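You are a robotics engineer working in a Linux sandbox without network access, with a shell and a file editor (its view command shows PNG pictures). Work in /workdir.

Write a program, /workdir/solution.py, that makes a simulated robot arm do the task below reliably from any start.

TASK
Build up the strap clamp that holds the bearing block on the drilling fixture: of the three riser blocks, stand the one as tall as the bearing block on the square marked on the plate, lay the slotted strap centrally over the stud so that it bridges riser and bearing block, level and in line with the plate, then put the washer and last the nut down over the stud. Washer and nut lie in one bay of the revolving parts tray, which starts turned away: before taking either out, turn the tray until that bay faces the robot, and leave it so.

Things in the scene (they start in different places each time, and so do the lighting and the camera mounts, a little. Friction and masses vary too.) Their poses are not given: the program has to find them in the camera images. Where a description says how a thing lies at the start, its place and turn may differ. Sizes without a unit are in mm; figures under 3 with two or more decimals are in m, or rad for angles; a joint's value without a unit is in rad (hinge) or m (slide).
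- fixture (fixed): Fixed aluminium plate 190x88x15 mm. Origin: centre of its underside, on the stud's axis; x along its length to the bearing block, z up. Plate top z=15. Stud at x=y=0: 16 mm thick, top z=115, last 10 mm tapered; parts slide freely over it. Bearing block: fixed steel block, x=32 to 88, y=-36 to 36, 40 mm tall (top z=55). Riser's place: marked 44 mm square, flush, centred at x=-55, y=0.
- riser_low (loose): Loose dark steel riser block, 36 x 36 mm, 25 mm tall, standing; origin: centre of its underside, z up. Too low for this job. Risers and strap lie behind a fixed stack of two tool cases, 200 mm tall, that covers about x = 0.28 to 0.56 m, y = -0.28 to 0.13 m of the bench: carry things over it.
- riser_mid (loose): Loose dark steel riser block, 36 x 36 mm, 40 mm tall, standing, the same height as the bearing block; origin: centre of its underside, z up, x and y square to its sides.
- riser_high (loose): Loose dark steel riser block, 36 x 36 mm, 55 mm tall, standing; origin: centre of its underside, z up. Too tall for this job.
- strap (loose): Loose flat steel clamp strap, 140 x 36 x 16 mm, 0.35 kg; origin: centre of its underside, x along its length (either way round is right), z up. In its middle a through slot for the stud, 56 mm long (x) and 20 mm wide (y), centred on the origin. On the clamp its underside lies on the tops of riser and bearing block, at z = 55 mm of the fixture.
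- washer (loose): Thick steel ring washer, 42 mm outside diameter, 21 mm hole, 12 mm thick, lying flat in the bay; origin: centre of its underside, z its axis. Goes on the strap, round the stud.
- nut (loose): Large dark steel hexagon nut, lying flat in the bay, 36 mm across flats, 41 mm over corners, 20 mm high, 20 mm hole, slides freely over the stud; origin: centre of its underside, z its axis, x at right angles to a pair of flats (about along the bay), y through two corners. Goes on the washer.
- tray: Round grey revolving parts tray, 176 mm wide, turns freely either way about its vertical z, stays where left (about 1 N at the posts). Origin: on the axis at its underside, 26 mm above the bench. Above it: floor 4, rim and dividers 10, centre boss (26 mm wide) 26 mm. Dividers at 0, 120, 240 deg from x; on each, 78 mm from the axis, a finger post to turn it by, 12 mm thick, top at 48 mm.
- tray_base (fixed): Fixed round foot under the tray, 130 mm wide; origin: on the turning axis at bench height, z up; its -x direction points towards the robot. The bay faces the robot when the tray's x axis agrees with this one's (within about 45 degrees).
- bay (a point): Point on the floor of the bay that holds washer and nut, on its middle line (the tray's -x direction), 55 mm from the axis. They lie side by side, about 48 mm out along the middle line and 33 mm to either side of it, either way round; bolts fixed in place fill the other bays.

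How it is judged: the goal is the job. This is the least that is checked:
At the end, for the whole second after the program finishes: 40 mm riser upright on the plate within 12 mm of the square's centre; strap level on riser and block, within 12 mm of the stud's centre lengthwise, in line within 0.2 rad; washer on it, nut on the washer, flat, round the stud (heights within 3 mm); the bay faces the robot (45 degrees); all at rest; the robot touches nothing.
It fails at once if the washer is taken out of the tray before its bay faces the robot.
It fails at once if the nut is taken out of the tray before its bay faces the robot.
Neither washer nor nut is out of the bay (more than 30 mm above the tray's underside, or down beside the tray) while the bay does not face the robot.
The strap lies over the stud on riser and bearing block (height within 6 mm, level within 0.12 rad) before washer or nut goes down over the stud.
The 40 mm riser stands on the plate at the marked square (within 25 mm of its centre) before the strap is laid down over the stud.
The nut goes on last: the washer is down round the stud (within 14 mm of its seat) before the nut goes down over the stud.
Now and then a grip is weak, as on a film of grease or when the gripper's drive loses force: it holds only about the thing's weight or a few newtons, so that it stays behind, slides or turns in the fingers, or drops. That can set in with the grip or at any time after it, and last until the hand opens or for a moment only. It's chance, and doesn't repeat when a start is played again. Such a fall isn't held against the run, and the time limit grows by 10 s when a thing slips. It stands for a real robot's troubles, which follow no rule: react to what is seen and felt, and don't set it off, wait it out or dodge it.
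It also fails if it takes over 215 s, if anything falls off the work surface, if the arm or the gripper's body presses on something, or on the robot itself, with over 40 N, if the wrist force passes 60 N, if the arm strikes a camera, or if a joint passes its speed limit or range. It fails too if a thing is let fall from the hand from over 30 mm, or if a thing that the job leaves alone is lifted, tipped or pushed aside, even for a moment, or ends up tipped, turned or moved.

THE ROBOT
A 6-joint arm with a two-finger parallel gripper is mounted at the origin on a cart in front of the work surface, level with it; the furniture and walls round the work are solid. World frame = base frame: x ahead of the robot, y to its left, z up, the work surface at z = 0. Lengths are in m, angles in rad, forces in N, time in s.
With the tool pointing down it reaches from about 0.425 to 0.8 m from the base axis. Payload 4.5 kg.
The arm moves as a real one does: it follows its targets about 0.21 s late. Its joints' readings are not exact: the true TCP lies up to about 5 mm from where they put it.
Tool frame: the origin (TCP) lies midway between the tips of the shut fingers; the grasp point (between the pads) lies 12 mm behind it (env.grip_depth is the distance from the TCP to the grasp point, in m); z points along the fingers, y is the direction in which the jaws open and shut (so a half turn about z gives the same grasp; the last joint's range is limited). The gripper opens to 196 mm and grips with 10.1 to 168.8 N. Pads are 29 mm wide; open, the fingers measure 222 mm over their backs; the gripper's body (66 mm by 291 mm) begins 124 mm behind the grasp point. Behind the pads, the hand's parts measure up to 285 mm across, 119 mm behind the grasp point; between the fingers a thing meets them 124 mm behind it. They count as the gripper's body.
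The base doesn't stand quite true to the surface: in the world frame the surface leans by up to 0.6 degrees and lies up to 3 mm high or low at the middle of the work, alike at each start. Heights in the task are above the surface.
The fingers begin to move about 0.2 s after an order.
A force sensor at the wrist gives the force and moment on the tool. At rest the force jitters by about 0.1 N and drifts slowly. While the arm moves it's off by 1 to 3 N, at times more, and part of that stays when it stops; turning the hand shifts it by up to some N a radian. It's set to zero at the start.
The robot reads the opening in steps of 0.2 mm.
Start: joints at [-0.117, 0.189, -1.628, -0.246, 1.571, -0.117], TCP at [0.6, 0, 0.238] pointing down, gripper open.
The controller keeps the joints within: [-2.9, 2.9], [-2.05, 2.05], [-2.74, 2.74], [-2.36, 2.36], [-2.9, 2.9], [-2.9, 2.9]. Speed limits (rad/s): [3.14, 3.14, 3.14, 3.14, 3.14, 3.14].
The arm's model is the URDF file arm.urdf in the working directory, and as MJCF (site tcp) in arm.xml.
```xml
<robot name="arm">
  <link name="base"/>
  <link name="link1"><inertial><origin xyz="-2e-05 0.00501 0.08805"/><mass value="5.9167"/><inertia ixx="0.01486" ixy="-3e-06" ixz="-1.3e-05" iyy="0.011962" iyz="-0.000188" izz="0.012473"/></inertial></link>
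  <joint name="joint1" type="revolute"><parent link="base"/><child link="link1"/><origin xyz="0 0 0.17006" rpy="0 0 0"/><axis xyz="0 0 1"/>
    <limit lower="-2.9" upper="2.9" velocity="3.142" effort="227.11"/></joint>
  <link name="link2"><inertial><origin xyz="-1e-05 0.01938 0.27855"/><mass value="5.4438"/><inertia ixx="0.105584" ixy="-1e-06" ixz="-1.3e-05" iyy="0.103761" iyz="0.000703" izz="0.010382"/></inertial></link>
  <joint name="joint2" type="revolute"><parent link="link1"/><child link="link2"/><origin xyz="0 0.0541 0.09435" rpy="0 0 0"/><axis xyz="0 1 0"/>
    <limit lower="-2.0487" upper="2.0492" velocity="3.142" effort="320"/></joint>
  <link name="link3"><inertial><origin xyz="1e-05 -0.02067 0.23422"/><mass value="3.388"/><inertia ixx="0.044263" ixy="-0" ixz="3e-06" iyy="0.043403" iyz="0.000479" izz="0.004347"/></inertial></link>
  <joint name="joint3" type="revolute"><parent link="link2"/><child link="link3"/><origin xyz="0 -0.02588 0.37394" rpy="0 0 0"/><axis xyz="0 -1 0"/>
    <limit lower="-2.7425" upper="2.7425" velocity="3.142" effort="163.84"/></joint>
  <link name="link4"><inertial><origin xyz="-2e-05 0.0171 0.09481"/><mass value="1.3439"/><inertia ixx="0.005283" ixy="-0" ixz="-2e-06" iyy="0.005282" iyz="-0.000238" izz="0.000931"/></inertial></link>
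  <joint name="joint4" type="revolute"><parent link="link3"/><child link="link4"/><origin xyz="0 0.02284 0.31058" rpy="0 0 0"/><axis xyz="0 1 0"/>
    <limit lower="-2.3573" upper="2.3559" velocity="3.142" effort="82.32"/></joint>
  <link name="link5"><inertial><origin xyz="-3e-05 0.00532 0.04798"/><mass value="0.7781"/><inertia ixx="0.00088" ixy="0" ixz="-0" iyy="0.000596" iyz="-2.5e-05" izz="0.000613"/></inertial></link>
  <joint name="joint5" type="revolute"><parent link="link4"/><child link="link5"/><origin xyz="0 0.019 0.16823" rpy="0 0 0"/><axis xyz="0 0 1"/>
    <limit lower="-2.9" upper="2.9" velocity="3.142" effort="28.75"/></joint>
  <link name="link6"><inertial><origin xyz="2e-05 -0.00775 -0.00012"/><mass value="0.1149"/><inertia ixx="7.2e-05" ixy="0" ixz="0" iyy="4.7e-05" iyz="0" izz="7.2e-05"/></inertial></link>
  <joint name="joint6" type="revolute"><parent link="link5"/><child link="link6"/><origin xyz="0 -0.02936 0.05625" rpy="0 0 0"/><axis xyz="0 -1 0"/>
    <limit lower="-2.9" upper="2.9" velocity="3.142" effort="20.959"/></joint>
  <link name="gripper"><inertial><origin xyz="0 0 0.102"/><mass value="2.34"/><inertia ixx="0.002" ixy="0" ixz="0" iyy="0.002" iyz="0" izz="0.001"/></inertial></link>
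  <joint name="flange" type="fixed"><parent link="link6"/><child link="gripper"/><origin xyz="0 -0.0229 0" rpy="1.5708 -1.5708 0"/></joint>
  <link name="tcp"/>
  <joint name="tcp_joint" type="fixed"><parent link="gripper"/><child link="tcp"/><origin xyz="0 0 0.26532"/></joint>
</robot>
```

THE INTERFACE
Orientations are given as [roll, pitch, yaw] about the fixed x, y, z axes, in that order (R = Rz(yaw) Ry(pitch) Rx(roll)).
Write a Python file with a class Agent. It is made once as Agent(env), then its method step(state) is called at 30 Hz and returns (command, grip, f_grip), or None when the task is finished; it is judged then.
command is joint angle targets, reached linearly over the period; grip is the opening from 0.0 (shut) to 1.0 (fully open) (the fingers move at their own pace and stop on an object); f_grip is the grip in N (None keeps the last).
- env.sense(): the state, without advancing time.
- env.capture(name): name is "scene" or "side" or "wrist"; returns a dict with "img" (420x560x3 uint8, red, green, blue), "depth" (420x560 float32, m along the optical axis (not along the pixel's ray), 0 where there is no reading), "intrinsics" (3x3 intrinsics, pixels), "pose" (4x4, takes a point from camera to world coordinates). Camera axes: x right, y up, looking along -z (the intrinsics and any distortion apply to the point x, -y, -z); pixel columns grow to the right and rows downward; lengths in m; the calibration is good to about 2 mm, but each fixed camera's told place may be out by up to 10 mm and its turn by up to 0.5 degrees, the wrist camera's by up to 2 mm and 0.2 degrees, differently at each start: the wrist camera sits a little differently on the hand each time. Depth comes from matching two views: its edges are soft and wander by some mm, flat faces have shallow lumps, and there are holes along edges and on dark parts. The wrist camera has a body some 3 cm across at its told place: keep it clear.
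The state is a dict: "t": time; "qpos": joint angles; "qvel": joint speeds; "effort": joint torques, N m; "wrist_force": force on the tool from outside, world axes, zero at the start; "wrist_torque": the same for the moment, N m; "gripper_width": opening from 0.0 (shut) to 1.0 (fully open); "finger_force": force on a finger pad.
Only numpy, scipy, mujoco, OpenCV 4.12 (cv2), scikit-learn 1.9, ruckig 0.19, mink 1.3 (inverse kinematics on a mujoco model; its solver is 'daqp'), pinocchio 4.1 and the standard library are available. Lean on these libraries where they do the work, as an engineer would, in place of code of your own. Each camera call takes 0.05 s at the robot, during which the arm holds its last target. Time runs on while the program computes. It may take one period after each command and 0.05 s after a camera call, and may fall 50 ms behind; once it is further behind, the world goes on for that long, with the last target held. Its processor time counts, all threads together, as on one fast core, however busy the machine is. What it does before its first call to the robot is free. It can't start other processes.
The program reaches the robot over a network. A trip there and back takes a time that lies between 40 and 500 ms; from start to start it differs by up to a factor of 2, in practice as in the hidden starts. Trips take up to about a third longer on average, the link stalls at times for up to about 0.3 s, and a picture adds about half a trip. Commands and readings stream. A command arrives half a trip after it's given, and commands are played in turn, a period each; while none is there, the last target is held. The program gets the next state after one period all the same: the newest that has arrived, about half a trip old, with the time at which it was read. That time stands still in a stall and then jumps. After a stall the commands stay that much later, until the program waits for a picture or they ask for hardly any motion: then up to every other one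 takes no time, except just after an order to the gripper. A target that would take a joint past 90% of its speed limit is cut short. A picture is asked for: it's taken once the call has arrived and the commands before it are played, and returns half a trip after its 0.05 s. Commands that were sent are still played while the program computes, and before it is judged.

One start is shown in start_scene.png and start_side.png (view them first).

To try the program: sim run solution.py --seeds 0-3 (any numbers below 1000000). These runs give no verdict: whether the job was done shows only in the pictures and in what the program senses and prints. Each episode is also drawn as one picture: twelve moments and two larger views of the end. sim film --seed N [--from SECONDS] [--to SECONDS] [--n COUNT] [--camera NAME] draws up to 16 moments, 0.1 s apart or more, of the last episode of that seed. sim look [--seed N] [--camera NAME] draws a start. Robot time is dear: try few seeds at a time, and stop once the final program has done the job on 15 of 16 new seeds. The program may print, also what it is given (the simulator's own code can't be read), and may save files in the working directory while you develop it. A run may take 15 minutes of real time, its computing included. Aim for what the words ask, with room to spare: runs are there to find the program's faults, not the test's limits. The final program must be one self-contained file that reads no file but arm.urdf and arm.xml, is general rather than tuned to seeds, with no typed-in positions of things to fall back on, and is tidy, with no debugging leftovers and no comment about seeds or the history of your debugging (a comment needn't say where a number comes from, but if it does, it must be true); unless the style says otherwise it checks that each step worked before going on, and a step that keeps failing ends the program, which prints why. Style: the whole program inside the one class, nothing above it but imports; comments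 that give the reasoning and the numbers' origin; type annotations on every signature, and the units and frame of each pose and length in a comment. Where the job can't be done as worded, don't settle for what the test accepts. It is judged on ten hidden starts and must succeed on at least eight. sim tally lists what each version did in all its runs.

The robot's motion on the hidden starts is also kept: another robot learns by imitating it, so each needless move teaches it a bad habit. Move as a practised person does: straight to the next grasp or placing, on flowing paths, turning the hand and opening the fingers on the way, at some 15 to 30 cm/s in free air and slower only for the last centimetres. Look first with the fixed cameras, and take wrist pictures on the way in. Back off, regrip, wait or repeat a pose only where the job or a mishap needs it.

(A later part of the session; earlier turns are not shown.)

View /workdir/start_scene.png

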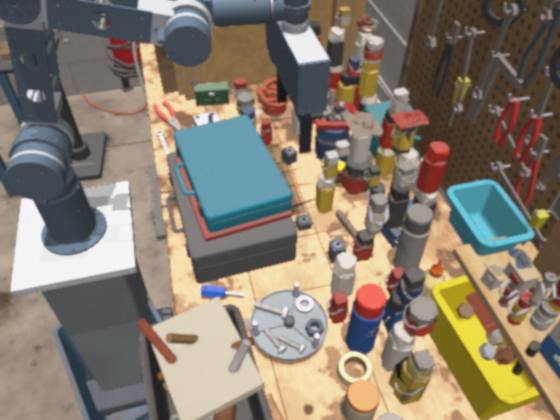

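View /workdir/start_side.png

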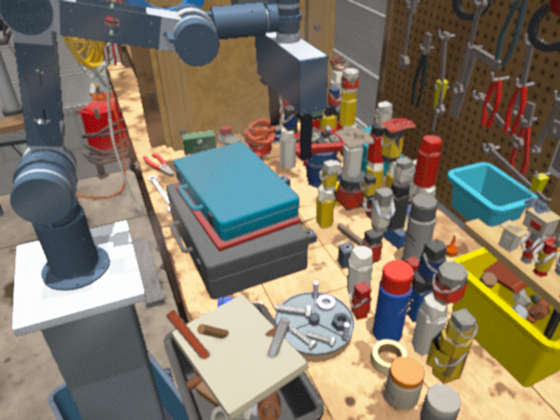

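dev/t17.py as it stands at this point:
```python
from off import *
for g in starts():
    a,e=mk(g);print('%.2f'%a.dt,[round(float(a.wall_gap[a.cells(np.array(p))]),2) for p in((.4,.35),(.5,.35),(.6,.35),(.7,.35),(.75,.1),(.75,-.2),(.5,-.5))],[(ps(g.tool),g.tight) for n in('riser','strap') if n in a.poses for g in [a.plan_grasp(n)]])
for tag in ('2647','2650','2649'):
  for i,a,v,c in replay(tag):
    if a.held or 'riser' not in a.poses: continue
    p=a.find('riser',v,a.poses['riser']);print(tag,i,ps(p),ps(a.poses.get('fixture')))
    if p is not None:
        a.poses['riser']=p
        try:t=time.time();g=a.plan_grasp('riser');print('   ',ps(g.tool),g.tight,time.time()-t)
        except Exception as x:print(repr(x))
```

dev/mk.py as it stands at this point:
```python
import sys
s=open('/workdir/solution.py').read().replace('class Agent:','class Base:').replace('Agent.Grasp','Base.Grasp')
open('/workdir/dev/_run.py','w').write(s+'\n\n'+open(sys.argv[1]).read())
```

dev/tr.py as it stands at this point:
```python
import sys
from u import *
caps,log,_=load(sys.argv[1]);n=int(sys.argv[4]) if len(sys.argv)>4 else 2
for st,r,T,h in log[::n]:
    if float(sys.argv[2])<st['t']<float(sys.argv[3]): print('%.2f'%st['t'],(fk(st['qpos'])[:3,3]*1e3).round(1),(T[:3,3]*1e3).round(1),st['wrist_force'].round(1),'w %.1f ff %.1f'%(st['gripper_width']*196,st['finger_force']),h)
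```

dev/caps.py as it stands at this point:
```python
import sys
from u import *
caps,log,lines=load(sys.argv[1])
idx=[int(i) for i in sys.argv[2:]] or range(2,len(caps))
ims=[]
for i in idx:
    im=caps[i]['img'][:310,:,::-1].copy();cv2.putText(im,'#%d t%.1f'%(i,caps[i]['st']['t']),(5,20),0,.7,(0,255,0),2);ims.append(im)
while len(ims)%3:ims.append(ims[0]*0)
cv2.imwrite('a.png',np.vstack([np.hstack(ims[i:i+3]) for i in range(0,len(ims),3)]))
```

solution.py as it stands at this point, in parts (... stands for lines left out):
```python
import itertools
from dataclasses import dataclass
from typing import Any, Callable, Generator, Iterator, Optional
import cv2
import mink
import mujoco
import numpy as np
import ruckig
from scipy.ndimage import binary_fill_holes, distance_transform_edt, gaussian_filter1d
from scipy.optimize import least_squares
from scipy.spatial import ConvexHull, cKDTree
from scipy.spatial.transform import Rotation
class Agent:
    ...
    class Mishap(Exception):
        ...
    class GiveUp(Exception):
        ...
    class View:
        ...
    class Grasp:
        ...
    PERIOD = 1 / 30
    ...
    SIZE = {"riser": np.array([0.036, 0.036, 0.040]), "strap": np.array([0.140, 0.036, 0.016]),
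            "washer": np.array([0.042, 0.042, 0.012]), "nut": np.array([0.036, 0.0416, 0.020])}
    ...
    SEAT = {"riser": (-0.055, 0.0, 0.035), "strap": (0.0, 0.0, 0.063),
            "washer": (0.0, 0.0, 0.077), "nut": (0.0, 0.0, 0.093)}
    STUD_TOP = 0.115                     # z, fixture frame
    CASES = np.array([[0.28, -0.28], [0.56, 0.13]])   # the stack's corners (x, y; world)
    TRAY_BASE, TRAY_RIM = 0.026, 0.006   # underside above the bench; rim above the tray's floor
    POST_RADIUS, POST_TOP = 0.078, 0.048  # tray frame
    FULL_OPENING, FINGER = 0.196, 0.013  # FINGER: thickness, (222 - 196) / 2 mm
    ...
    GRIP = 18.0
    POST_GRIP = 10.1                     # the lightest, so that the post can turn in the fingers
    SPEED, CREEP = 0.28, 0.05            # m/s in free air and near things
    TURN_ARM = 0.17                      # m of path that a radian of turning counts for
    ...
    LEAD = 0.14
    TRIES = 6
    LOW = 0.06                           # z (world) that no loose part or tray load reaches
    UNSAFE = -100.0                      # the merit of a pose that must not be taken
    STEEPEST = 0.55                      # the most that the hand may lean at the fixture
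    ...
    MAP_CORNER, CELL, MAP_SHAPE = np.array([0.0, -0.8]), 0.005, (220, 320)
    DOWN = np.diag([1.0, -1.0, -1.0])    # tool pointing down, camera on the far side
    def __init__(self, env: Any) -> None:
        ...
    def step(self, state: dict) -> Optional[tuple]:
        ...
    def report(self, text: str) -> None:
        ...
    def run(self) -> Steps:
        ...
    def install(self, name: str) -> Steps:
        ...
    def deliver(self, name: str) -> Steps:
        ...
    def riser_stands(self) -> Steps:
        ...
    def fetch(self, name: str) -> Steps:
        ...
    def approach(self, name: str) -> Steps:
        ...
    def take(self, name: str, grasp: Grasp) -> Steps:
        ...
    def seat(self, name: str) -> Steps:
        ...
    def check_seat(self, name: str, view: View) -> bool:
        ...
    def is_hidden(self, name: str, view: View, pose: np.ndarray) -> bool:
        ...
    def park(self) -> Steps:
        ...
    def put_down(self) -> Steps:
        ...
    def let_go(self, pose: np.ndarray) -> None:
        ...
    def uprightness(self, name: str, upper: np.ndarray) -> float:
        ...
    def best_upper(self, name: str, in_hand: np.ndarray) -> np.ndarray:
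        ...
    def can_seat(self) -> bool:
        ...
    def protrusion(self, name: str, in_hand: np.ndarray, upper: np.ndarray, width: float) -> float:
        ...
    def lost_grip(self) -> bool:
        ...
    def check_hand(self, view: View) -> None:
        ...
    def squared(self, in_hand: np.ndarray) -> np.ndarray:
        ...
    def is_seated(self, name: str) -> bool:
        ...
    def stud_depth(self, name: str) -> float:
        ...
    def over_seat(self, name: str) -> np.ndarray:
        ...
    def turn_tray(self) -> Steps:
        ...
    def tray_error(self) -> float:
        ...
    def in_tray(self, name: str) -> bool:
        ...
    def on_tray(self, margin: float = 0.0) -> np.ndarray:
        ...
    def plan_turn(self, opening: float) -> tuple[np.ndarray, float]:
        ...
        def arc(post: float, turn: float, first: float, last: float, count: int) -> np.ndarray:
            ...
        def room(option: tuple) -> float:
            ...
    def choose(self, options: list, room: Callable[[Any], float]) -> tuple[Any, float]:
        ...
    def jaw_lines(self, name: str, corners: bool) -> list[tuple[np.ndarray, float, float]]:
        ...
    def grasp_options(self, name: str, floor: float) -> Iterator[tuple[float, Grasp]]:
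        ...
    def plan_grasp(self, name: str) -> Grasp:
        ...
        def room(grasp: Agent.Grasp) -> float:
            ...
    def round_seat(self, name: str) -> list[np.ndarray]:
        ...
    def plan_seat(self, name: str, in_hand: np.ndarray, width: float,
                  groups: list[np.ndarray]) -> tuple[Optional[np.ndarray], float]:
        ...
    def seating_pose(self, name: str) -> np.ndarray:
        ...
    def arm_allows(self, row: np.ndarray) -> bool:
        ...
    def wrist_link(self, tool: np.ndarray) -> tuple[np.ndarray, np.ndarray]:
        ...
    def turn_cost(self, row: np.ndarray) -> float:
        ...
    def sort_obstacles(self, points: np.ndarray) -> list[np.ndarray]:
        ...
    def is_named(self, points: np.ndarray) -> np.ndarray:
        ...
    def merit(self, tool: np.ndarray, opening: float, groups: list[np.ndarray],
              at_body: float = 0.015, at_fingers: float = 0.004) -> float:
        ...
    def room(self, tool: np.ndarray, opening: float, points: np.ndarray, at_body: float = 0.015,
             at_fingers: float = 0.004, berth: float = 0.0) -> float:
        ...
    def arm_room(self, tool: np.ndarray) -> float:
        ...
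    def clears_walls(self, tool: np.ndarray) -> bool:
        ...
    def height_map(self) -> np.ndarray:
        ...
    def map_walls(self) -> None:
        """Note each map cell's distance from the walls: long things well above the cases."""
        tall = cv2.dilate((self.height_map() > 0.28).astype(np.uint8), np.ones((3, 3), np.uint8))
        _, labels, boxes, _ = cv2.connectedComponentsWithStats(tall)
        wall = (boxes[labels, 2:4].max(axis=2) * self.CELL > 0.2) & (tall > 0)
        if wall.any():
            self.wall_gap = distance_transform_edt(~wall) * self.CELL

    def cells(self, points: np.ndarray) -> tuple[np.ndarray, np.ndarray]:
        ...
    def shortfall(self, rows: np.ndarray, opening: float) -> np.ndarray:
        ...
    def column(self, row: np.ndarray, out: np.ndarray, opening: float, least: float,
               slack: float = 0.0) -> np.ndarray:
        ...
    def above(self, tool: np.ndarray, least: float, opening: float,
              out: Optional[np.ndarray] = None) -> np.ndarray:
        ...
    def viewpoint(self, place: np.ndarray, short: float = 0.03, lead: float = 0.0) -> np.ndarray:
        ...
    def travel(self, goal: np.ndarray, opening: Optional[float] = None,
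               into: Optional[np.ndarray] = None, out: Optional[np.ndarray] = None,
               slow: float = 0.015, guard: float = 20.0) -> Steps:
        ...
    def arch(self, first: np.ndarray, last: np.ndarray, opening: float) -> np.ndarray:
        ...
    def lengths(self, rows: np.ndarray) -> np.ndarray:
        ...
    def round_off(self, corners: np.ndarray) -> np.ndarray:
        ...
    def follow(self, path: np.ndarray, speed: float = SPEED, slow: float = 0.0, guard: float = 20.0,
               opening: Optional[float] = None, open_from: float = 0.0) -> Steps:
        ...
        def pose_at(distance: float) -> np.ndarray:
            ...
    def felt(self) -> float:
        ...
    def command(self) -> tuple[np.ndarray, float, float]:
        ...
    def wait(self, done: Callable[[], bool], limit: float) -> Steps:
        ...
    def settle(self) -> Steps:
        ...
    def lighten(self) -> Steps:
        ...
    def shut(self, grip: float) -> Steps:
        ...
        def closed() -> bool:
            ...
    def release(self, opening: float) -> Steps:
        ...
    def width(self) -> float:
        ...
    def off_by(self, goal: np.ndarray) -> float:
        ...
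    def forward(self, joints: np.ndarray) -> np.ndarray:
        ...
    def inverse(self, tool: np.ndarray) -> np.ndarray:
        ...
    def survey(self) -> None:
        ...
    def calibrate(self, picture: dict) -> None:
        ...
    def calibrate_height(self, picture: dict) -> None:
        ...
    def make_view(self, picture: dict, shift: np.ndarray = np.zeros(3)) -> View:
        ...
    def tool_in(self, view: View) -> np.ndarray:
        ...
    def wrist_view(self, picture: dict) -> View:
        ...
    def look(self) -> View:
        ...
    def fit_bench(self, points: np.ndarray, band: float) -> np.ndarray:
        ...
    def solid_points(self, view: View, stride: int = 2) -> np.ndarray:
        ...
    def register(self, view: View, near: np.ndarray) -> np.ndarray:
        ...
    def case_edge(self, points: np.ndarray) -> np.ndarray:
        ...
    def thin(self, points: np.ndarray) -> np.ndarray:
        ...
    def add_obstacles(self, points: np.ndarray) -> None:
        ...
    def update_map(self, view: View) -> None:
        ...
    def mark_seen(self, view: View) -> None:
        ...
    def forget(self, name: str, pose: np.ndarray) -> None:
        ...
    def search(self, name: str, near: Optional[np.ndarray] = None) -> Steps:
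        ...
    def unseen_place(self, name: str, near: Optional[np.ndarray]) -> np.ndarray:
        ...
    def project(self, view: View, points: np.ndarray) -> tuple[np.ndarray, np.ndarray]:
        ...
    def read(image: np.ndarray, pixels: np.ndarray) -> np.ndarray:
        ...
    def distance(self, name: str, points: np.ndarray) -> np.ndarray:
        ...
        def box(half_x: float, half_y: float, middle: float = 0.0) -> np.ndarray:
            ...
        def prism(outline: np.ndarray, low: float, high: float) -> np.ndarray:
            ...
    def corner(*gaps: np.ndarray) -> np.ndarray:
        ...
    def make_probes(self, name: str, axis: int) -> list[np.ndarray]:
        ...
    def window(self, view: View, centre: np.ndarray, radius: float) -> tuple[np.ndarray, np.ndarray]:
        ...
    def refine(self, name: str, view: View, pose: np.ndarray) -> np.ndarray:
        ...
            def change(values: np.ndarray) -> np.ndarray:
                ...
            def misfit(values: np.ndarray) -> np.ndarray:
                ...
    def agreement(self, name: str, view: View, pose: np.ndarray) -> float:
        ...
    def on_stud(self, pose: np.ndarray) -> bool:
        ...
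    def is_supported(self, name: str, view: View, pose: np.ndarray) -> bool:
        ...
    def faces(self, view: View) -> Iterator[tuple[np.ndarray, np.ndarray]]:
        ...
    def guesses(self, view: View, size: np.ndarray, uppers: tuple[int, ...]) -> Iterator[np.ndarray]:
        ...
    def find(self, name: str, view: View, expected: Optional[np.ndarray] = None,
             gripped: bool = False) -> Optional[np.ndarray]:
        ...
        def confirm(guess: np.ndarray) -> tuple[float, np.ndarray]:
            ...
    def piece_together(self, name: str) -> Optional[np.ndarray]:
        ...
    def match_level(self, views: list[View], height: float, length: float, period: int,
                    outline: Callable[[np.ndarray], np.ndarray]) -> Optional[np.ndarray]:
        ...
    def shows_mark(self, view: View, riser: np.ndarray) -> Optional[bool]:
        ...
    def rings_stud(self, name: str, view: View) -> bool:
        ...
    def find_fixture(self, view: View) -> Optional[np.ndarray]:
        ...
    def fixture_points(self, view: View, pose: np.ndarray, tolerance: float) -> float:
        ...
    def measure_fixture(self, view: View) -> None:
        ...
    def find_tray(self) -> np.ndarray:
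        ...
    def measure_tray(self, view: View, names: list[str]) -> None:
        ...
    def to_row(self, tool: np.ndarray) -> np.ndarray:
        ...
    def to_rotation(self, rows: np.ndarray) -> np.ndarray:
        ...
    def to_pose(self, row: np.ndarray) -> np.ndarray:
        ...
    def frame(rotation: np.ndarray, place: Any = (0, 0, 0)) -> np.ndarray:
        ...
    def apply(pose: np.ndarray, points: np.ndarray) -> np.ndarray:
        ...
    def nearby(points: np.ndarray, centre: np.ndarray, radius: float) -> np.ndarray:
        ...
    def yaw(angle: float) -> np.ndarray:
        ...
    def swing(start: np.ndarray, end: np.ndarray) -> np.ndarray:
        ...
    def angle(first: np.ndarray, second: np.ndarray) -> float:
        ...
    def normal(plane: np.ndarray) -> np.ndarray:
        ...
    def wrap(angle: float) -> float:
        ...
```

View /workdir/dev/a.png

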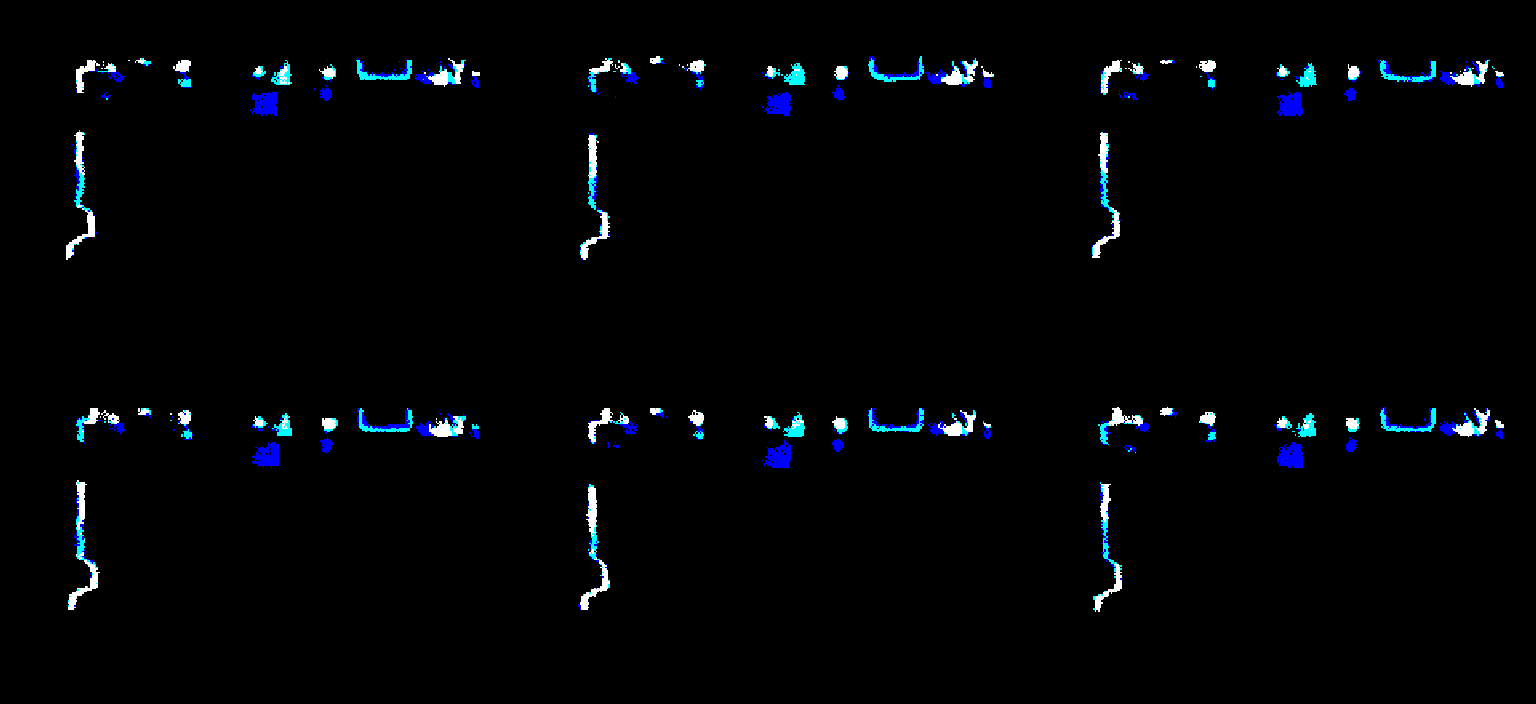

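```bash
cd /workdir/dev; sed -i 's/(self.height_map() > 0.28)/(self.height_map() > 0.235)/; s/max(axis=2) \* self.CELL > 0.2)/max(axis=2) * self.CELL > 0.3)/; s/long things well above the cases/long things higher than the cases/' ../solution.py; python t17.py | cut -c1-150; cd ..; python dev/mk.py dev/plain.py; sim run dev/_run.py --seeds 27-34
```

```text
0.69 [0.15, 0.17, 0.18, 0.18, 0.43, 0.73, 1.0] [('(632.9 -160.1 15.8 yaw -8.2 tilt 9.7)', False), ('(615.7 96.0 5.1 yaw -16.0 tilt 0.5)', False)]
0.63 [0.14, 0.16, 0.18, 0.18, 0.43, 0.73, 0.99] [('(660.8 93.1 26.9 yaw -10.9 tilt 14.8)', False), ('(599.8 138.5 4.7 yaw -12.2 tilt 5.3)', False)]
0.62 [0.14, 0.16, 0.18, 0.19, 0.44, 0.74, 1.0] [('(680.4 98.9 26.7 yaw -2.8 tilt 14.7)', False), ('(616.4 126.0 3.4 yaw -8.3 tilt 0.4)', False)]
0.67 [0.14, 0.16, 0.18, 0.18, 0.43, 0.73, 0.99] [('(635.5 -136.4 11.8 yaw -24.2 tilt 0.5)', True), ('(611.2 135.0 3.9 yaw -3.9 tilt 0.5)', False)]
0.63 [0.14, 0.16, 0.18, 0.19, 0.44, 0.74, 1.0] [('(614.7 -135.2 22.9 yaw -18.2 tilt 5.3)', True), ('(671.8 178.8 8.5 yaw 12.7 tilt 9.9)', True)]
1.20 [0.14, 0.15, 0.18, 0.18, 0.43, 0.73, 0.99] [('(614.9 -50.0 23.5 yaw -16.0 tilt 5.4)', False), ('(564.4 220.8 3.1 yaw 17.4 tilt 0.5)', True)]
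0.60 [0.14, 0.16, 0.18, 0.18, 0.43, 0.73, 0.99] [('(643.3 14.8 16.7 yaw -2.5 tilt 9.8)', False), ('(613.5 202.6 6.7 yaw -0.1 tilt 4.8)', False)]
0.64 [0.13, 0.16, 0.18, 0.18, 0.43, 0.73, 0.99] [('(633.8 -288.5 11.8 yaw -3.3 tilt 0.3)', False), ('(641.5 157.2 3.7 yaw 3.1 tilt 4.8)', False)]
0.59 [0.14, 0.16, 0.18, 0.18, 0.43, 0.16, 0.34] [('(662.4 84.4 16.7 yaw 6.0 tilt 9.8)', False), ('(633.1 213.9 14.9 yaw 22.6 tilt 14.9)', False)]
0.64 [0.14, 0.15, 0.18, 0.18, 0.43, 0.73, 0.99] [('(607.4 -131.6 14.3 yaw 16.6 tilt 5.0)', False), ('(666.7 124.1 9.2 yaw 1.5 tilt 9.9)', False)]
2647 3 (697.9 129.3 19.8 yaw -19.9 tilt 0.2) None
    (698.0 129.8 14.0 yaw 70.1 tilt 5.0) True 0.2658414840698242
2647 5 (436.4 177.2 18.5 yaw -39.7 tilt 89.8) (402.9 330.3 1.2 yaw 87.1 tilt 0.2)
    (437.0 174.5 23.8 yaw 102.2 tilt 44.8) False 0.06441807746887207
2650 3 (629.5 -117.2 19.6 yaw 21.1 tilt 0.4) None
    (622.0 -120.0 12.6 yaw 21.1 tilt 0.4) False 0.14185857772827148
2650 4 (579.3 -109.4 17.5 yaw -71.5 tilt 89.9) None
    (578.9 -109.3 15.1 yaw -7.5 tilt 10.2) False 0.2995777130126953
2649 3 (559.7 -306.7 19.1 yaw 164.4 tilt 0.5) None
    (559.8 -306.2 13.4 yaw 74.4 tilt 5.4) False 0.04549908638000488
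2649 4 (422.3 157.1 23.8 yaw 179.8 tilt 21.4) (464.0 272.3 1.0 yaw 86.1 tilt 0.5)
Mishap('there is no room for the hand')
2649 5 (422.8 155.8 24.0 yaw -91.5 tilt 66.9) None
    (422.8 158.4 30.4 yaw 89.1 tilt 21.9) False 0.17269182205200195
2649 7 (464.7 -32.4 217.3 yaw -69.3 tilt 89.4) None
    (464.7 -37.7 222.4 yaw 89.5 tilt 45.6) False 0.06284260749816895
2649 8 (462.2 -42.5 215.3 yaw -52.1 tilt 89.6) None
    (462.1 -47.8 220.5 yaw 88.8 tilt 45.4) False 0.04761195182800293
2649 10 (463.7 -32.7 217.4 yaw 88.8 tilt 0.6) None
    (463.6 -32.6 210.4 yaw 88.8 tilt 0.6) False 0.05307412147521973
seed 27: ran (65.71 s, 3.47 s of it while the program computed)
  peaks (forces smoothed over 0.04 s; joint_speed as a share of its limit): {'wrist_N': 10.42, 'joint_speed': 0.55}
  printed:
    r_222541_2821
       2.6 s  no grasp of the riser keeps well clear of the clutter: going in slowly
      13.1 s  riser is in place
      23.0 s  strap is in place
      30.9 s  tray turned by 136 degrees
      41.0 s  washer is in place
      50.4 s  nut: it sits awkwardly in the fingers
      50.4 s  nut cannot be seated as it is held: setting it down to regrip
      64.2 s  nut is in place
      64.2 s  the clamp is built
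    {'riser': '(-52.5 1.2 34.9 y-87 t0.2)', 'strap': '(1.2 0.6 62.8 y179 t0.3)', 'washer': '(-0.1 0.5 76.9 y1 t0.2)', 'nut': '(0.0 0.0 93.0 y0 t0.0)'}
seed 28: ran (54.52 s, 2.14 s of it while the program computed)
  peaks (forces smoothed over 0.04 s; joint_speed as a share of its limit): {'wrist_N': 26.88, 'joint_speed': 0.46}
  printed:
    r_222541_2826
      11.6 s  riser is in place
      22.7 s  strap is in place
      30.8 s  tray turned by 134 degrees
      41.0 s  washer is in place
      53.0 s  nut is in place
      53.0 s  the clamp is built
    {'riser': '(-55.8 0.1 34.9 y3 t0.6)', 'strap': '(-2.6 -0.1 62.3 y1 t0.8)', 'washer': '(-0.6 0.1 77.2 y0 t0.1)', 'nut': '(0.0 -0.0 93.0 y-0 t0.0)'}
seed 29: ran (63.23 s, 2.06 s of it while the program computed)
  peaks (forces smoothed over 0.04 s; joint_speed as a share of its limit): {'wrist_N': 30.51, 'joint_speed': 0.55}
  printed:
    r_222541_2827
      13.4 s  riser is in place
      18.6 s  strap: it slipped from the fingers
      29.8 s  strap is in place
      37.6 s  tray turned by -137 degrees
      49.0 s  washer is in place
      61.7 s  nut is in place
      61.7 s  the clamp is built
    {'riser': '(-53.7 0.5 34.4 y90 t0.1)', 'strap': '(1.5 0.2 62.3 y1 t0.2)', 'washer': '(0.2 -0.2 76.8 y0 t0.2)', 'nut': '(0.0 0.0 93.0 y-0 t0.0)'}
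seed 30: ran (64.28 s, 2.33 s of it while the program computed)
  peaks (forces smoothed over 0.04 s; joint_speed as a share of its limit): {'wrist_N': 31.06, 'joint_speed': 0.43}
  printed:
    r_222542_2828
      13.1 s  riser is in place
      17.8 s  strap cannot be seated as it is held: setting it down to regrip
      31.6 s  strap is in place
      40.1 s  tray turned by -127 degrees
      50.7 s  washer is in place
      62.7 s  nut is in place
      62.7 s  the clamp is built
    {'riser': '(-52.3 0.7 34.8 y88 t0.4)', 'strap': '(3.5 -0.1 62.9 y-0 t0.4)', 'washer': '(0.5 0.0 77.0 y-0 t0.4)', 'nut': '(0.0 -0.0 93.0 y0 t0.0)'}
seed 31: ran (56.1 s, 3.17 s of it while the program computed)
  peaks (forces smoothed over 0.04 s; joint_speed as a share of its limit): {'wrist_N': 13.45, 'joint_speed': 0.49}
  printed:
    r_222659_2871
       2.4 s  no grasp of the riser keeps well clear of the clutter: going in slowly
      13.7 s  riser is in place
      23.5 s  strap is in place
      32.1 s  tray turned by 173 degrees
      42.2 s  washer is in place
      54.5 s  nut is in place
      54.5 s  the clamp is built
    {'riser': '(-54.7 0.4 35.6 y89 t0.3)', 'strap': '(-0.0 0.5 63.2 y179 t0.3)', 'washer': '(-0.1 0.7 77.5 y0 t0.1)', 'nut': '(0.0 0.0 93.0 y0 t0.0)'}
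seed 32: ran (57.06 s, 2.2 s of it while the program computed)
  peaks (forces smoothed over 0.04 s; joint_speed as a share of its limit): {'wrist_N': 31.03, 'joint_speed': 0.49}
  printed:
    r_222690_2881
       2.4 s  no grasp of the riser keeps well clear of the clutter: going in slowly
      12.3 s  riser is in place
      14.1 s  no grasp of the strap keeps well clear of the clutter: going in slowly
      23.8 s  strap is in place
      31.9 s  tray turned by -119 degrees
      42.9 s  washer is in place
      55.5 s  nut is in place
      55.5 s  the clamp is built
    {'riser': '(-54.6 3.3 34.6 y91 t0.3)', 'strap': '(1.2 -0.3 62.3 y-180 t0.2)', 'washer': '(0.6 0.7 77.0 y0 t0.1)', 'nut': '(0.0 -0.0 93.0 y-0 t0.0)'}
seed 33: ran (54.58 s, 1.82 s of it while the program computed)
  peaks (forces smoothed over 0.04 s; joint_speed as a share of its limit): {'wrist_N': 29.92, 'joint_speed': 0.42}
  printed:
    r_222696_2889
      12.0 s  riser is in place
      22.3 s  strap is in place
      30.2 s  tray turned by 157 degrees
      41.0 s  washer is in place
      53.1 s  nut is in place
      53.1 s  the clamp is built
    {'riser': '(-54.2 1.3 35.0 y91 t0.0)', 'strap': '(0.1 -1.0 62.8 y0 t0.3)', 'washer': '(0.2 -0.3 77.1 y-0 t0.1)', 'nut': '(0.0 0.0 93.0 y0 t0.0)'}
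seed 34: ran (57.43 s, 2.2 s of it while the program computed)
  peaks (forces smoothed over 0.04 s; joint_speed as a share of its limit): {'wrist_N': 16.07, 'joint_speed': 0.47}
  printed:
    r_222704_2897
      12.4 s  riser is in place
      14.8 s  no grasp of the strap keeps well clear of the clutter: going in slowly
      24.0 s  strap is in place
      32.9 s  tray turned by 190 degrees
      43.5 s  washer is in place
      55.9 s  nut is in place
      55.9 s  the clamp is built
    {'riser': '(-53.5 2.2 34.9 y89 t0.3)', 'strap': '(1.1 1.1 62.4 y-0 t0.2)', 'washer': '(0.3 -0.0 77.2 y0 t0.1)', 'nut': '(0.0 0.0 93.0 y0 t0.0)'}
seed 27 drawn, picture: /workdir/pics/film_45_27.png
seed 28 drawn, picture: /workdir/pics/film_45_28.png
seed 29 drawn, picture: /workdir/pics/film_45_29.png
seed 30 drawn, picture: /workdir/pics/film_45_30.png
seed 31 drawn, picture: /workdir/pics/film_45_31.png
seed 32 drawn, picture: /workdir/pics/film_45_32.png
seed 33 drawn, picture: /workdir/pics/film_45_33.png
seed 34 drawn, picture: /workdir/pics/film_45_34.png
8 run
```

```bash
cd /workdir; sed -n '/washer is in place/,$p' data/r_*2821.txt; sed -n '/riser is in place/,/strap is in place/p' data/r_*2828.txt;  sed -n '/riser is in place/,/strap is in place/p' data/r_*2827.txt; grep -h -B4 -A5 'tray turned' data/r_*2828.txt data/r_*2889.txt; cd dev; python tr.py 2889 27.4 30.8 3; python caps.py 2821 11 12 13 14 15 16
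```

View /workdir/dev/a.png

View /workdir/pics/film_45_30.png

```text
  41.0 ** washer is in place
  41.0 grasp (456.9 -321.2 41.3 y-124 t20.3) open 48 False
  44.3   move 3.2s to (436.0 -353.0 144.5 y-124 t20.3) ok=True Fmax [3.1 2.7 3.8] w 47.9 ff 0.0
  44.5 #13 find nut (463.0 -316.9 39.3 y139 t0.7) 0.84
  44.5 tray (491.3 -368.8 25.1 y-29 t0.9) err 6.4
  44.5 grasp (461.5 -318.7 43.6 y-131 t28.4) open 48 False
  46.0   move 1.5s to (461.5 -318.7 43.6 y-131 t28.4) ok=True Fmax [2.9 1.8 2.9] w 47.9 ff 0.0
  50.1   move 3.5s to (404.1 326.7 161.1 y-108 t27.7) ok=True Fmax [3.6 2.7 4. ] w 35.0 ff 18.0
  50.4 #14 find nut (404.7 324.2 154.9 y163 t12.4) 0.69
  50.4 hand (0.0 0.0 5.0 y90 t28.0) -> (3.7 -0.0 6.7 y90 t40.1)
  50.4 fixture (403.4 329.7 1.0 y87 t0.5)
  50.4 ** nut: it sits awkwardly in the fingers
  50.4 ** nut cannot be seated as it is held: setting it down to regrip
  52.4   move 2.0s to (474.1 -9.1 300.0 y-110 t0.0) ok=True Fmax [3.1 2.1 3.4] w 35.0 ff 18.0
  52.6 #15 find nut (472.6 -9.9 292.1 y108 t39.7) 0.72
  52.6 hand (3.7 -0.0 6.7 y90 t40.1) -> (3.7 -0.0 6.8 y90 t40.1)
  54.4   move 1.8s to (463.6 -38.8 216.4 y-105 t40.1) ok=True Fmax [3.4 2.5 4.4] w 35.0 ff 18.0
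  55.9   move 0.9s to (445.3 -107.3 300.5 y-105 t40.1) ok=True Fmax [2.3 1.8 2.3] w 47.5 ff 0.0
  55.9 grasp (464.0 -37.3 201.8 y-105 t0.0) open 48 False
  57.0   move 1.0s to (464.0 -37.3 311.8 y-105 t0.0) ok=True Fmax [3.4 3.4 2.5] w 47.9 ff 0.0
  57.2 #16 find nut (463.5 -38.2 207.5 y165 t0.6) 0.97
  57.2 grasp (463.5 -38.1 200.7 y-105 t0.6) open 48 False
  58.5   move 1.3s to (463.5 -38.1 200.7 y-105 t0.6) ok=True Fmax [2.4 1.8 2.9] w 47.9 ff 0.0
  61.1   move 1.9s to (404.6 329.7 149.6 y-93 t0.5) ok=True Fmax [3.  2.9 3.1] w 35.8 ff 18.0
  61.3 #17 find nut (405.4 326.8 155.4 y-180 t0.6) 0.95
  61.3 hand (-0.0 -0.0 -6.9 y90 t0.0) -> (0.3 -0.0 -4.1 y90 t0.5)
  61.3 fixture (403.6 328.8 1.4 y87 t0.2)
  62.5   move 1.2s to (404.0 328.9 90.8 y-93 t0.5) ok=True Fmax [2.  0.9 3.2] w 35.8 ff 18.0
  64.0   move 0.9s to (404.4 329.7 200.8 y-93 t0.5) ok=True Fmax [2.6 1.1 2.8] w 47.7 ff 0.0
  64.2 fixture (404.0 328.9 1.3 y87 t0.4)
  64.2 #18 find nut (404.7 328.8 94.3 y87 t0.4) 0.79
  64.2 ** nut is in place
  64.2 ** the clamp is built
  13.1 ** riser is in place
  13.1 grasp (647.4 82.7 4.8 y-19 t4.8) open 152 False
  15.2   move 2.1s to (638.5 85.0 114.4 y-19 t4.8) ok=True Fmax [1.2 1.5 1.9] w 152.1 ff 0.0
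  15.5 #6 find strap (646.6 81.1 7.9 y71 t0.3) 1.00
  15.5 grasp (646.9 81.0 4.2 y-19 t4.9) open 152 False
  17.0   move 1.4s to (646.9 81.0 4.2 y-19 t4.9) ok=True Fmax [1.  1.  3.1] w 152.1 ff 0.0
  17.8 ** strap cannot be seated as it is held: setting it down to regrip
  19.8   move 2.0s to (439.4 -23.4 300.0 y-19 t0.0) ok=True Fmax [2.1 1.9 7.7] w 139.6 ff 18.0
  20.1 #7 find strap (447.3 -19.5 301.4 y71 t4.7) 1.00
  20.1 hand (-0.0 0.0 -3.7 y-90 t5.0) -> (0.1 0.0 -4.1 y-90 t5.0)
  21.4   move 1.3s to (465.9 -33.1 202.1 y-15 t5.0) ok=True Fmax [1.5 1.4 7.6] w 139.6 ff 18.0
  23.0   move 0.9s to (456.6 -30.6 311.6 y-15 t5.0) ok=True Fmax [0.7 1.2 3. ] w 151.5 ff 0.0
  23.0 grasp (465.5 -33.0 205.4 y-15 t5.0) open 152 False
  23.6   move 0.6s to (474.8 -35.5 315.0 y-15 t5.0) ok=True Fmax [2.2 0.9 1.9] w 152.1 ff 0.0
  23.9 #8 find strap (466.2 -32.0 204.7 y75 t0.5) 1.00
  23.9 grasp (466.2 -32.0 205.7 y-15 t0.5) open 152 False
  25.2   move 1.3s to (466.2 -32.0 205.7 y-15 t0.5) ok=True Fmax [1.1 1.2 2.1] w 152.1 ff 0.0
  27.8   move 1.8s to (526.3 258.3 151.8 y1 t0.5) ok=True Fmax [2.  2.8 8. ] w 139.4 ff 18.0
  28.1 #9 find strap (526.0 258.1 154.3 y92 t0.4) 1.00
  28.1 hand (0.0 0.0 1.0 y-90 t0.0) -> (-0.1 0.0 0.9 y-90 t0.0)
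  28.1 fixture (527.0 259.6 0.8 y91 t0.2)
  29.7   move 1.7s to (527.2 259.4 66.7 y1 t0.2) ok=True Fmax [1.1 1.4 7.2] w 139.4 ff 18.0
  31.3   move 0.9s to (527.3 259.1 176.7 y1 t0.2) ok=True Fmax [1.4 1.1 3.2] w 151.3 ff 0.0
  31.6 fixture (526.8 259.3 0.6 y91 t0.5)
  31.6 #10 find strap (527.1 261.1 63.4 y91 t0.3) 0.86
  31.6 ** strap is in place
  13.4 ** riser is in place
  13.4 grasp (655.3 169.0 12.4 y0 t9.8) open 152 False
  15.3   move 1.8s to (636.6 168.2 120.8 y0 t9.8) ok=True Fmax [3.2 2.1 1.7] w 152.1 ff 0.0
  15.6 #6 find strap (656.2 168.1 8.4 y90 t0.3) 0.98
  15.6 grasp (655.6 168.1 11.9 y0 t9.8) open 152 False
  16.9   move 1.3s to (655.6 168.1 11.9 y0 t9.8) ok=True Fmax [1.5 1.  3. ] w 152.1 ff 0.0
  18.6 ** strap: it slipped from the fingers
  18.6 grasp (651.5 167.3 11.6 y0 t9.8) open 152 False
  19.1   move 0.5s to (632.8 166.9 120.0 y0 t9.8) ok=True Fmax [1.5 1.  4.5] w 81.4 ff 0.0
  19.5 #7 find strap (649.0 167.0 8.4 y93 t0.3) 1.00
  19.5 grasp (648.8 167.0 10.7 y3 t4.8) open 152 False
  20.8   move 1.3s to (648.8 167.0 10.7 y3 t4.8) ok=True Fmax [1.7 1.2 3.4] w 152.1 ff 0.0
  23.8   move 2.1s to (455.6 158.7 235.0 y85 t0.0) ok=True Fmax [3.7 2.2 7.6] w 139.4 ff 18.0
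  24.1 #8 find riser (459.9 218.4 35.5 y176 t0.5) 0.91
  25.9   move 1.7s to (464.4 272.8 155.4 y-4 t4.6) ok=True Fmax [3.5 2.  5.9] w 139.4 ff 18.0
  26.2 #9 find strap (464.8 272.4 156.4 y86 t0.8) 0.96
  26.2 hand (0.0 0.0 2.3 y-90 t5.0) -> (0.2 0.0 1.9 y-90 t5.0)
  26.2 fixture (464.9 272.8 1.0 y86 t0.6)
  27.9   move 1.7s to (465.2 272.7 69.9 y-4 t4.4) ok=True Fmax [1.  1.  6.1] w 139.4 ff 18.0
  29.5   move 0.9s to (456.7 273.0 179.6 y-4 t4.4) ok=True Fmax [1.  0.7 2.5] w 151.3 ff 0.0
  29.8 fixture (465.0 272.6 0.9 y86 t0.4)
  29.8 #10 find strap (464.4 273.4 63.6 y87 t0.3) 0.98
  29.8 ** strap is in place
  34.9 #11 find nut (464.5 -457.1 37.1 y92 t0.7) 0.65
  34.9 tray (485.1 -401.9 24.3 y103 t0.6) err -127.1
  37.5   move 2.6s to (428.5 -455.8 59.9 y-85 t0.0) ok=True Fmax [1.5 2.  2. ] w 21.9 ff 0.0
  39.7   move 1.6s to (476.8 -324.7 61.1 y-85 t0.0) ok=True Fmax [20.8 17.3 22.5] w 11.6 ff 10.1
  40.1 ** tray turned by -127 degrees
  40.1 grasp (426.9 -413.6 34.9 y-72 t0.5) open 54 False
  41.2   move 1.0s to (427.0 -414.6 144.9 y-72 t0.5) ok=True Fmax [2.1 2.6 2.5] w 53.9 ff 0.0
  41.5 #12 find washer (426.0 -410.0 33.8 y-102 t0.5) 0.98
  41.5 tray (486.0 -402.6 24.8 y-24 t0.8) err 0.4
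  41.5 grasp (426.0 -410.0 35.3 y-72 t0.5) open 49 False
--
  25.7 #9 find nut (525.7 -462.6 38.1 y125 t0.7) 1.00
  25.7 tray (480.4 -427.1 25.0 y178 t0.3) err 157.4
  27.9   move 2.2s to (402.5 -424.1 61.0 y18 t0.0) ok=True Fmax [1.2 2.2 2.5] w 21.9 ff 0.0
  30.2   move 1.9s to (551.1 -460.2 60.9 y18 t0.0) ok=True Fmax [15.8 21.9 14.3] w 25.0 ff 10.1
  30.2 ** tray turned by 157 degrees
  30.2 grasp (423.3 -437.5 35.8 y30 t0.2) open 54 False
  31.8   move 1.5s to (423.0 -437.2 145.8 y30 t0.2) ok=True Fmax [19.8 15.8 18.6] w 53.9 ff 0.0
  32.0 #10 find washer (423.0 -434.8 34.3 y-150 t0.8) 1.00
  32.0 tray (479.8 -426.5 25.1 y-27 t0.9) err 1.9
  32.0 grasp (423.0 -434.8 35.8 y30 t0.8) open 54 False
27.46 [ 402.6 -424.1   82.3] [ 402.5 -424.1   73.4] [-0.5 -0.  -0.7] w 21.9 ff 0.0 None
27.56 [ 403.1 -424.8   80.4] [ 402.5 -424.1   68.4] [-0.1 -0.2  0.5] w 21.9 ff 0.0 None
27.65 [ 402.8 -424.5   75.6] [ 402.5 -424.1   63.5] [-0.7 -0.5  0.1] w 21.9 ff 0.0 None
27.75 [ 402.6 -424.3   70. ] [ 402.5 -424.1   61.1] [-0.  -0.4 -0. ] w 21.9 ff 0.0 None
27.86 [ 402.5 -424.1   65.1] [ 402.5 -424.1   61. ] [-0.3 -0.3 -0.9] w 21.9 ff 0.0 None
27.96 [ 402.4 -424.1   62.8] [ 402.5 -424.1   61. ] [-0.5 -0.2 -0.7] w 21.9 ff 0.0 None
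28.06 [ 402.5 -424.2   61.9] [ 402.5 -424.1   61. ] [-0.5 -0.2 -0.5] w 21.9 ff 0.0 None
28.16 [ 402.5 -424.2   61.5] [ 402.5 -424.1   61. ] [-0.7 -0.3 -0.4] w 21.9 ff 0.0 None
28.25 [ 402.5 -424.2   61.3] [ 402.5 -424.1   61. ] [-0.5 -0.1 -0.4] w 13.1 ff 0.1 None
28.35 [ 402.7 -424.1   61.3] [ 402.5 -424.1   61. ] [-1.4  0.7  2.1] w 11.6 ff 10.2 None
28.46 [ 402.7 -424.1   61.3] [ 402.5 -424.9   61. ] [-1.3  0.7  2. ] w 11.6 ff 10.1 None
28.56 [ 402.7 -424.2   61.3] [ 402.5 -430.7   61. ] [-2.   0.9  3.5] w 11.6 ff 10.1 None
28.66 [ 402.7 -424.7   61.2] [ 403.9 -442.6   60.9] [-2.9  2.7  6.5] w 11.6 ff 10.1 None
28.76 [ 402.5 -429.4   61.1] [ 407.9 -456.    60.9] [-7.1  4.3  8. ] w 11.6 ff 10.1 None
28.86 [ 403.8 -439.9   60.9] [ 414.2 -468.5   60.8] [-6.8  2.8  5.6] w 11.6 ff 10.1 None
28.96 [ 407.8 -453.    60.7] [ 422.6 -479.6   60.7] [-5.1  1.9  3.8] w 11.6 ff 10.1 None
29.06 [ 413.9 -465.5   60.5] [ 432.8 -489.1   60.7] [-4.6  0.9  2.4] w 11.6 ff 10.1 None
29.15 [ 421.  -476.    60.4] [ 444.6 -496.6   60.7] [-3.4  0.8  3.1] w 11.6 ff 10.1 None
29.25 [ 430.3 -486.1   60.2] [ 457.6 -501.9   60.6] [-4.3  1.   2.6] w 11.6 ff 10.1 None
29.36 [ 442.3 -494.7   60.1] [ 471.3 -504.8   60.6] [-3.1  1.1  1.6] w 11.6 ff 10.1 None
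29.46 [ 454.7 -500.2   60. ] [ 485.2 -505.2   60.6] [-3.3  0.6  1.9] w 11.6 ff 10.1 None
29.56 [ 467.9 -503.5   60. ] [ 499.1 -503.    60.6] [-2.9 -0.6  1.4] w 11.6 ff 10.1 None
29.66 [ 481.3 -504.6   60. ] [ 512.3 -498.5   60.7] [-2.9 -5.  -1.4] w 11.6 ff 10.1 None
29.76 [ 494.3 -503.8   60.1] [ 524.5 -491.7   60.7] [ -1.  -11.9  -5.8] w 11.6 ff 10.1 None
29.86 [ 506.7 -501.1   60.2] [ 535.3 -482.8   60.8] [  4.6 -21.9 -13.2] w 11.9 ff 10.2 None
29.96 [ 518.9 -495.    60.2] [ 544.1 -472.3   60.8] [  7.7 -20.9 -13.5] w 14.8 ff 10.1 None
30.06 [ 530.4 -486.1   60.3] [ 549.5 -463.6   60.9] [ 10.6 -18.5 -13.9] w 19.4 ff 10.1 None
30.16 [ 540.4 -475.6   60.3] [ 551.  -460.5   60.9] [ 14.  -16.  -13.8] w 24.1 ff 10.0 None
30.25 [ 546.6 -468.6   60.4] [ 551.1 -460.2   60.9] [ 16.5 -15.4 -11.9] w 25.0 ff 10.1 None
30.35 [ 550.1 -464.7   60.4] [ 551.1 -460.2   62.9] [ 18.4 -15.7 -11.5] w 24.6 ff 10.1 None
30.45 [ 551.5 -462.9   60.4] [ 551.1 -460.2   71.1] [ 18.7 -14.9 -12.1] w 24.6 ff 10.1 None
30.55 [ 551.7 -461.6   60.6] [ 551.1 -460.2   87.4] [ 19.2 -14.6 -17.7] w 25.8 ff 10.2 None
30.65 [ 551.  -460.4   65.3] [ 551.1 -460.2  111.2] [ 13.6 -10.5 -13.1] w 21.6 ff 6.6 None
30.75 [ 549.7 -459.8   78.4] [ 551.1 -460.2  138.8] [-0.7  0.5 -2.5] w 21.9 ff 0.0 None
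```

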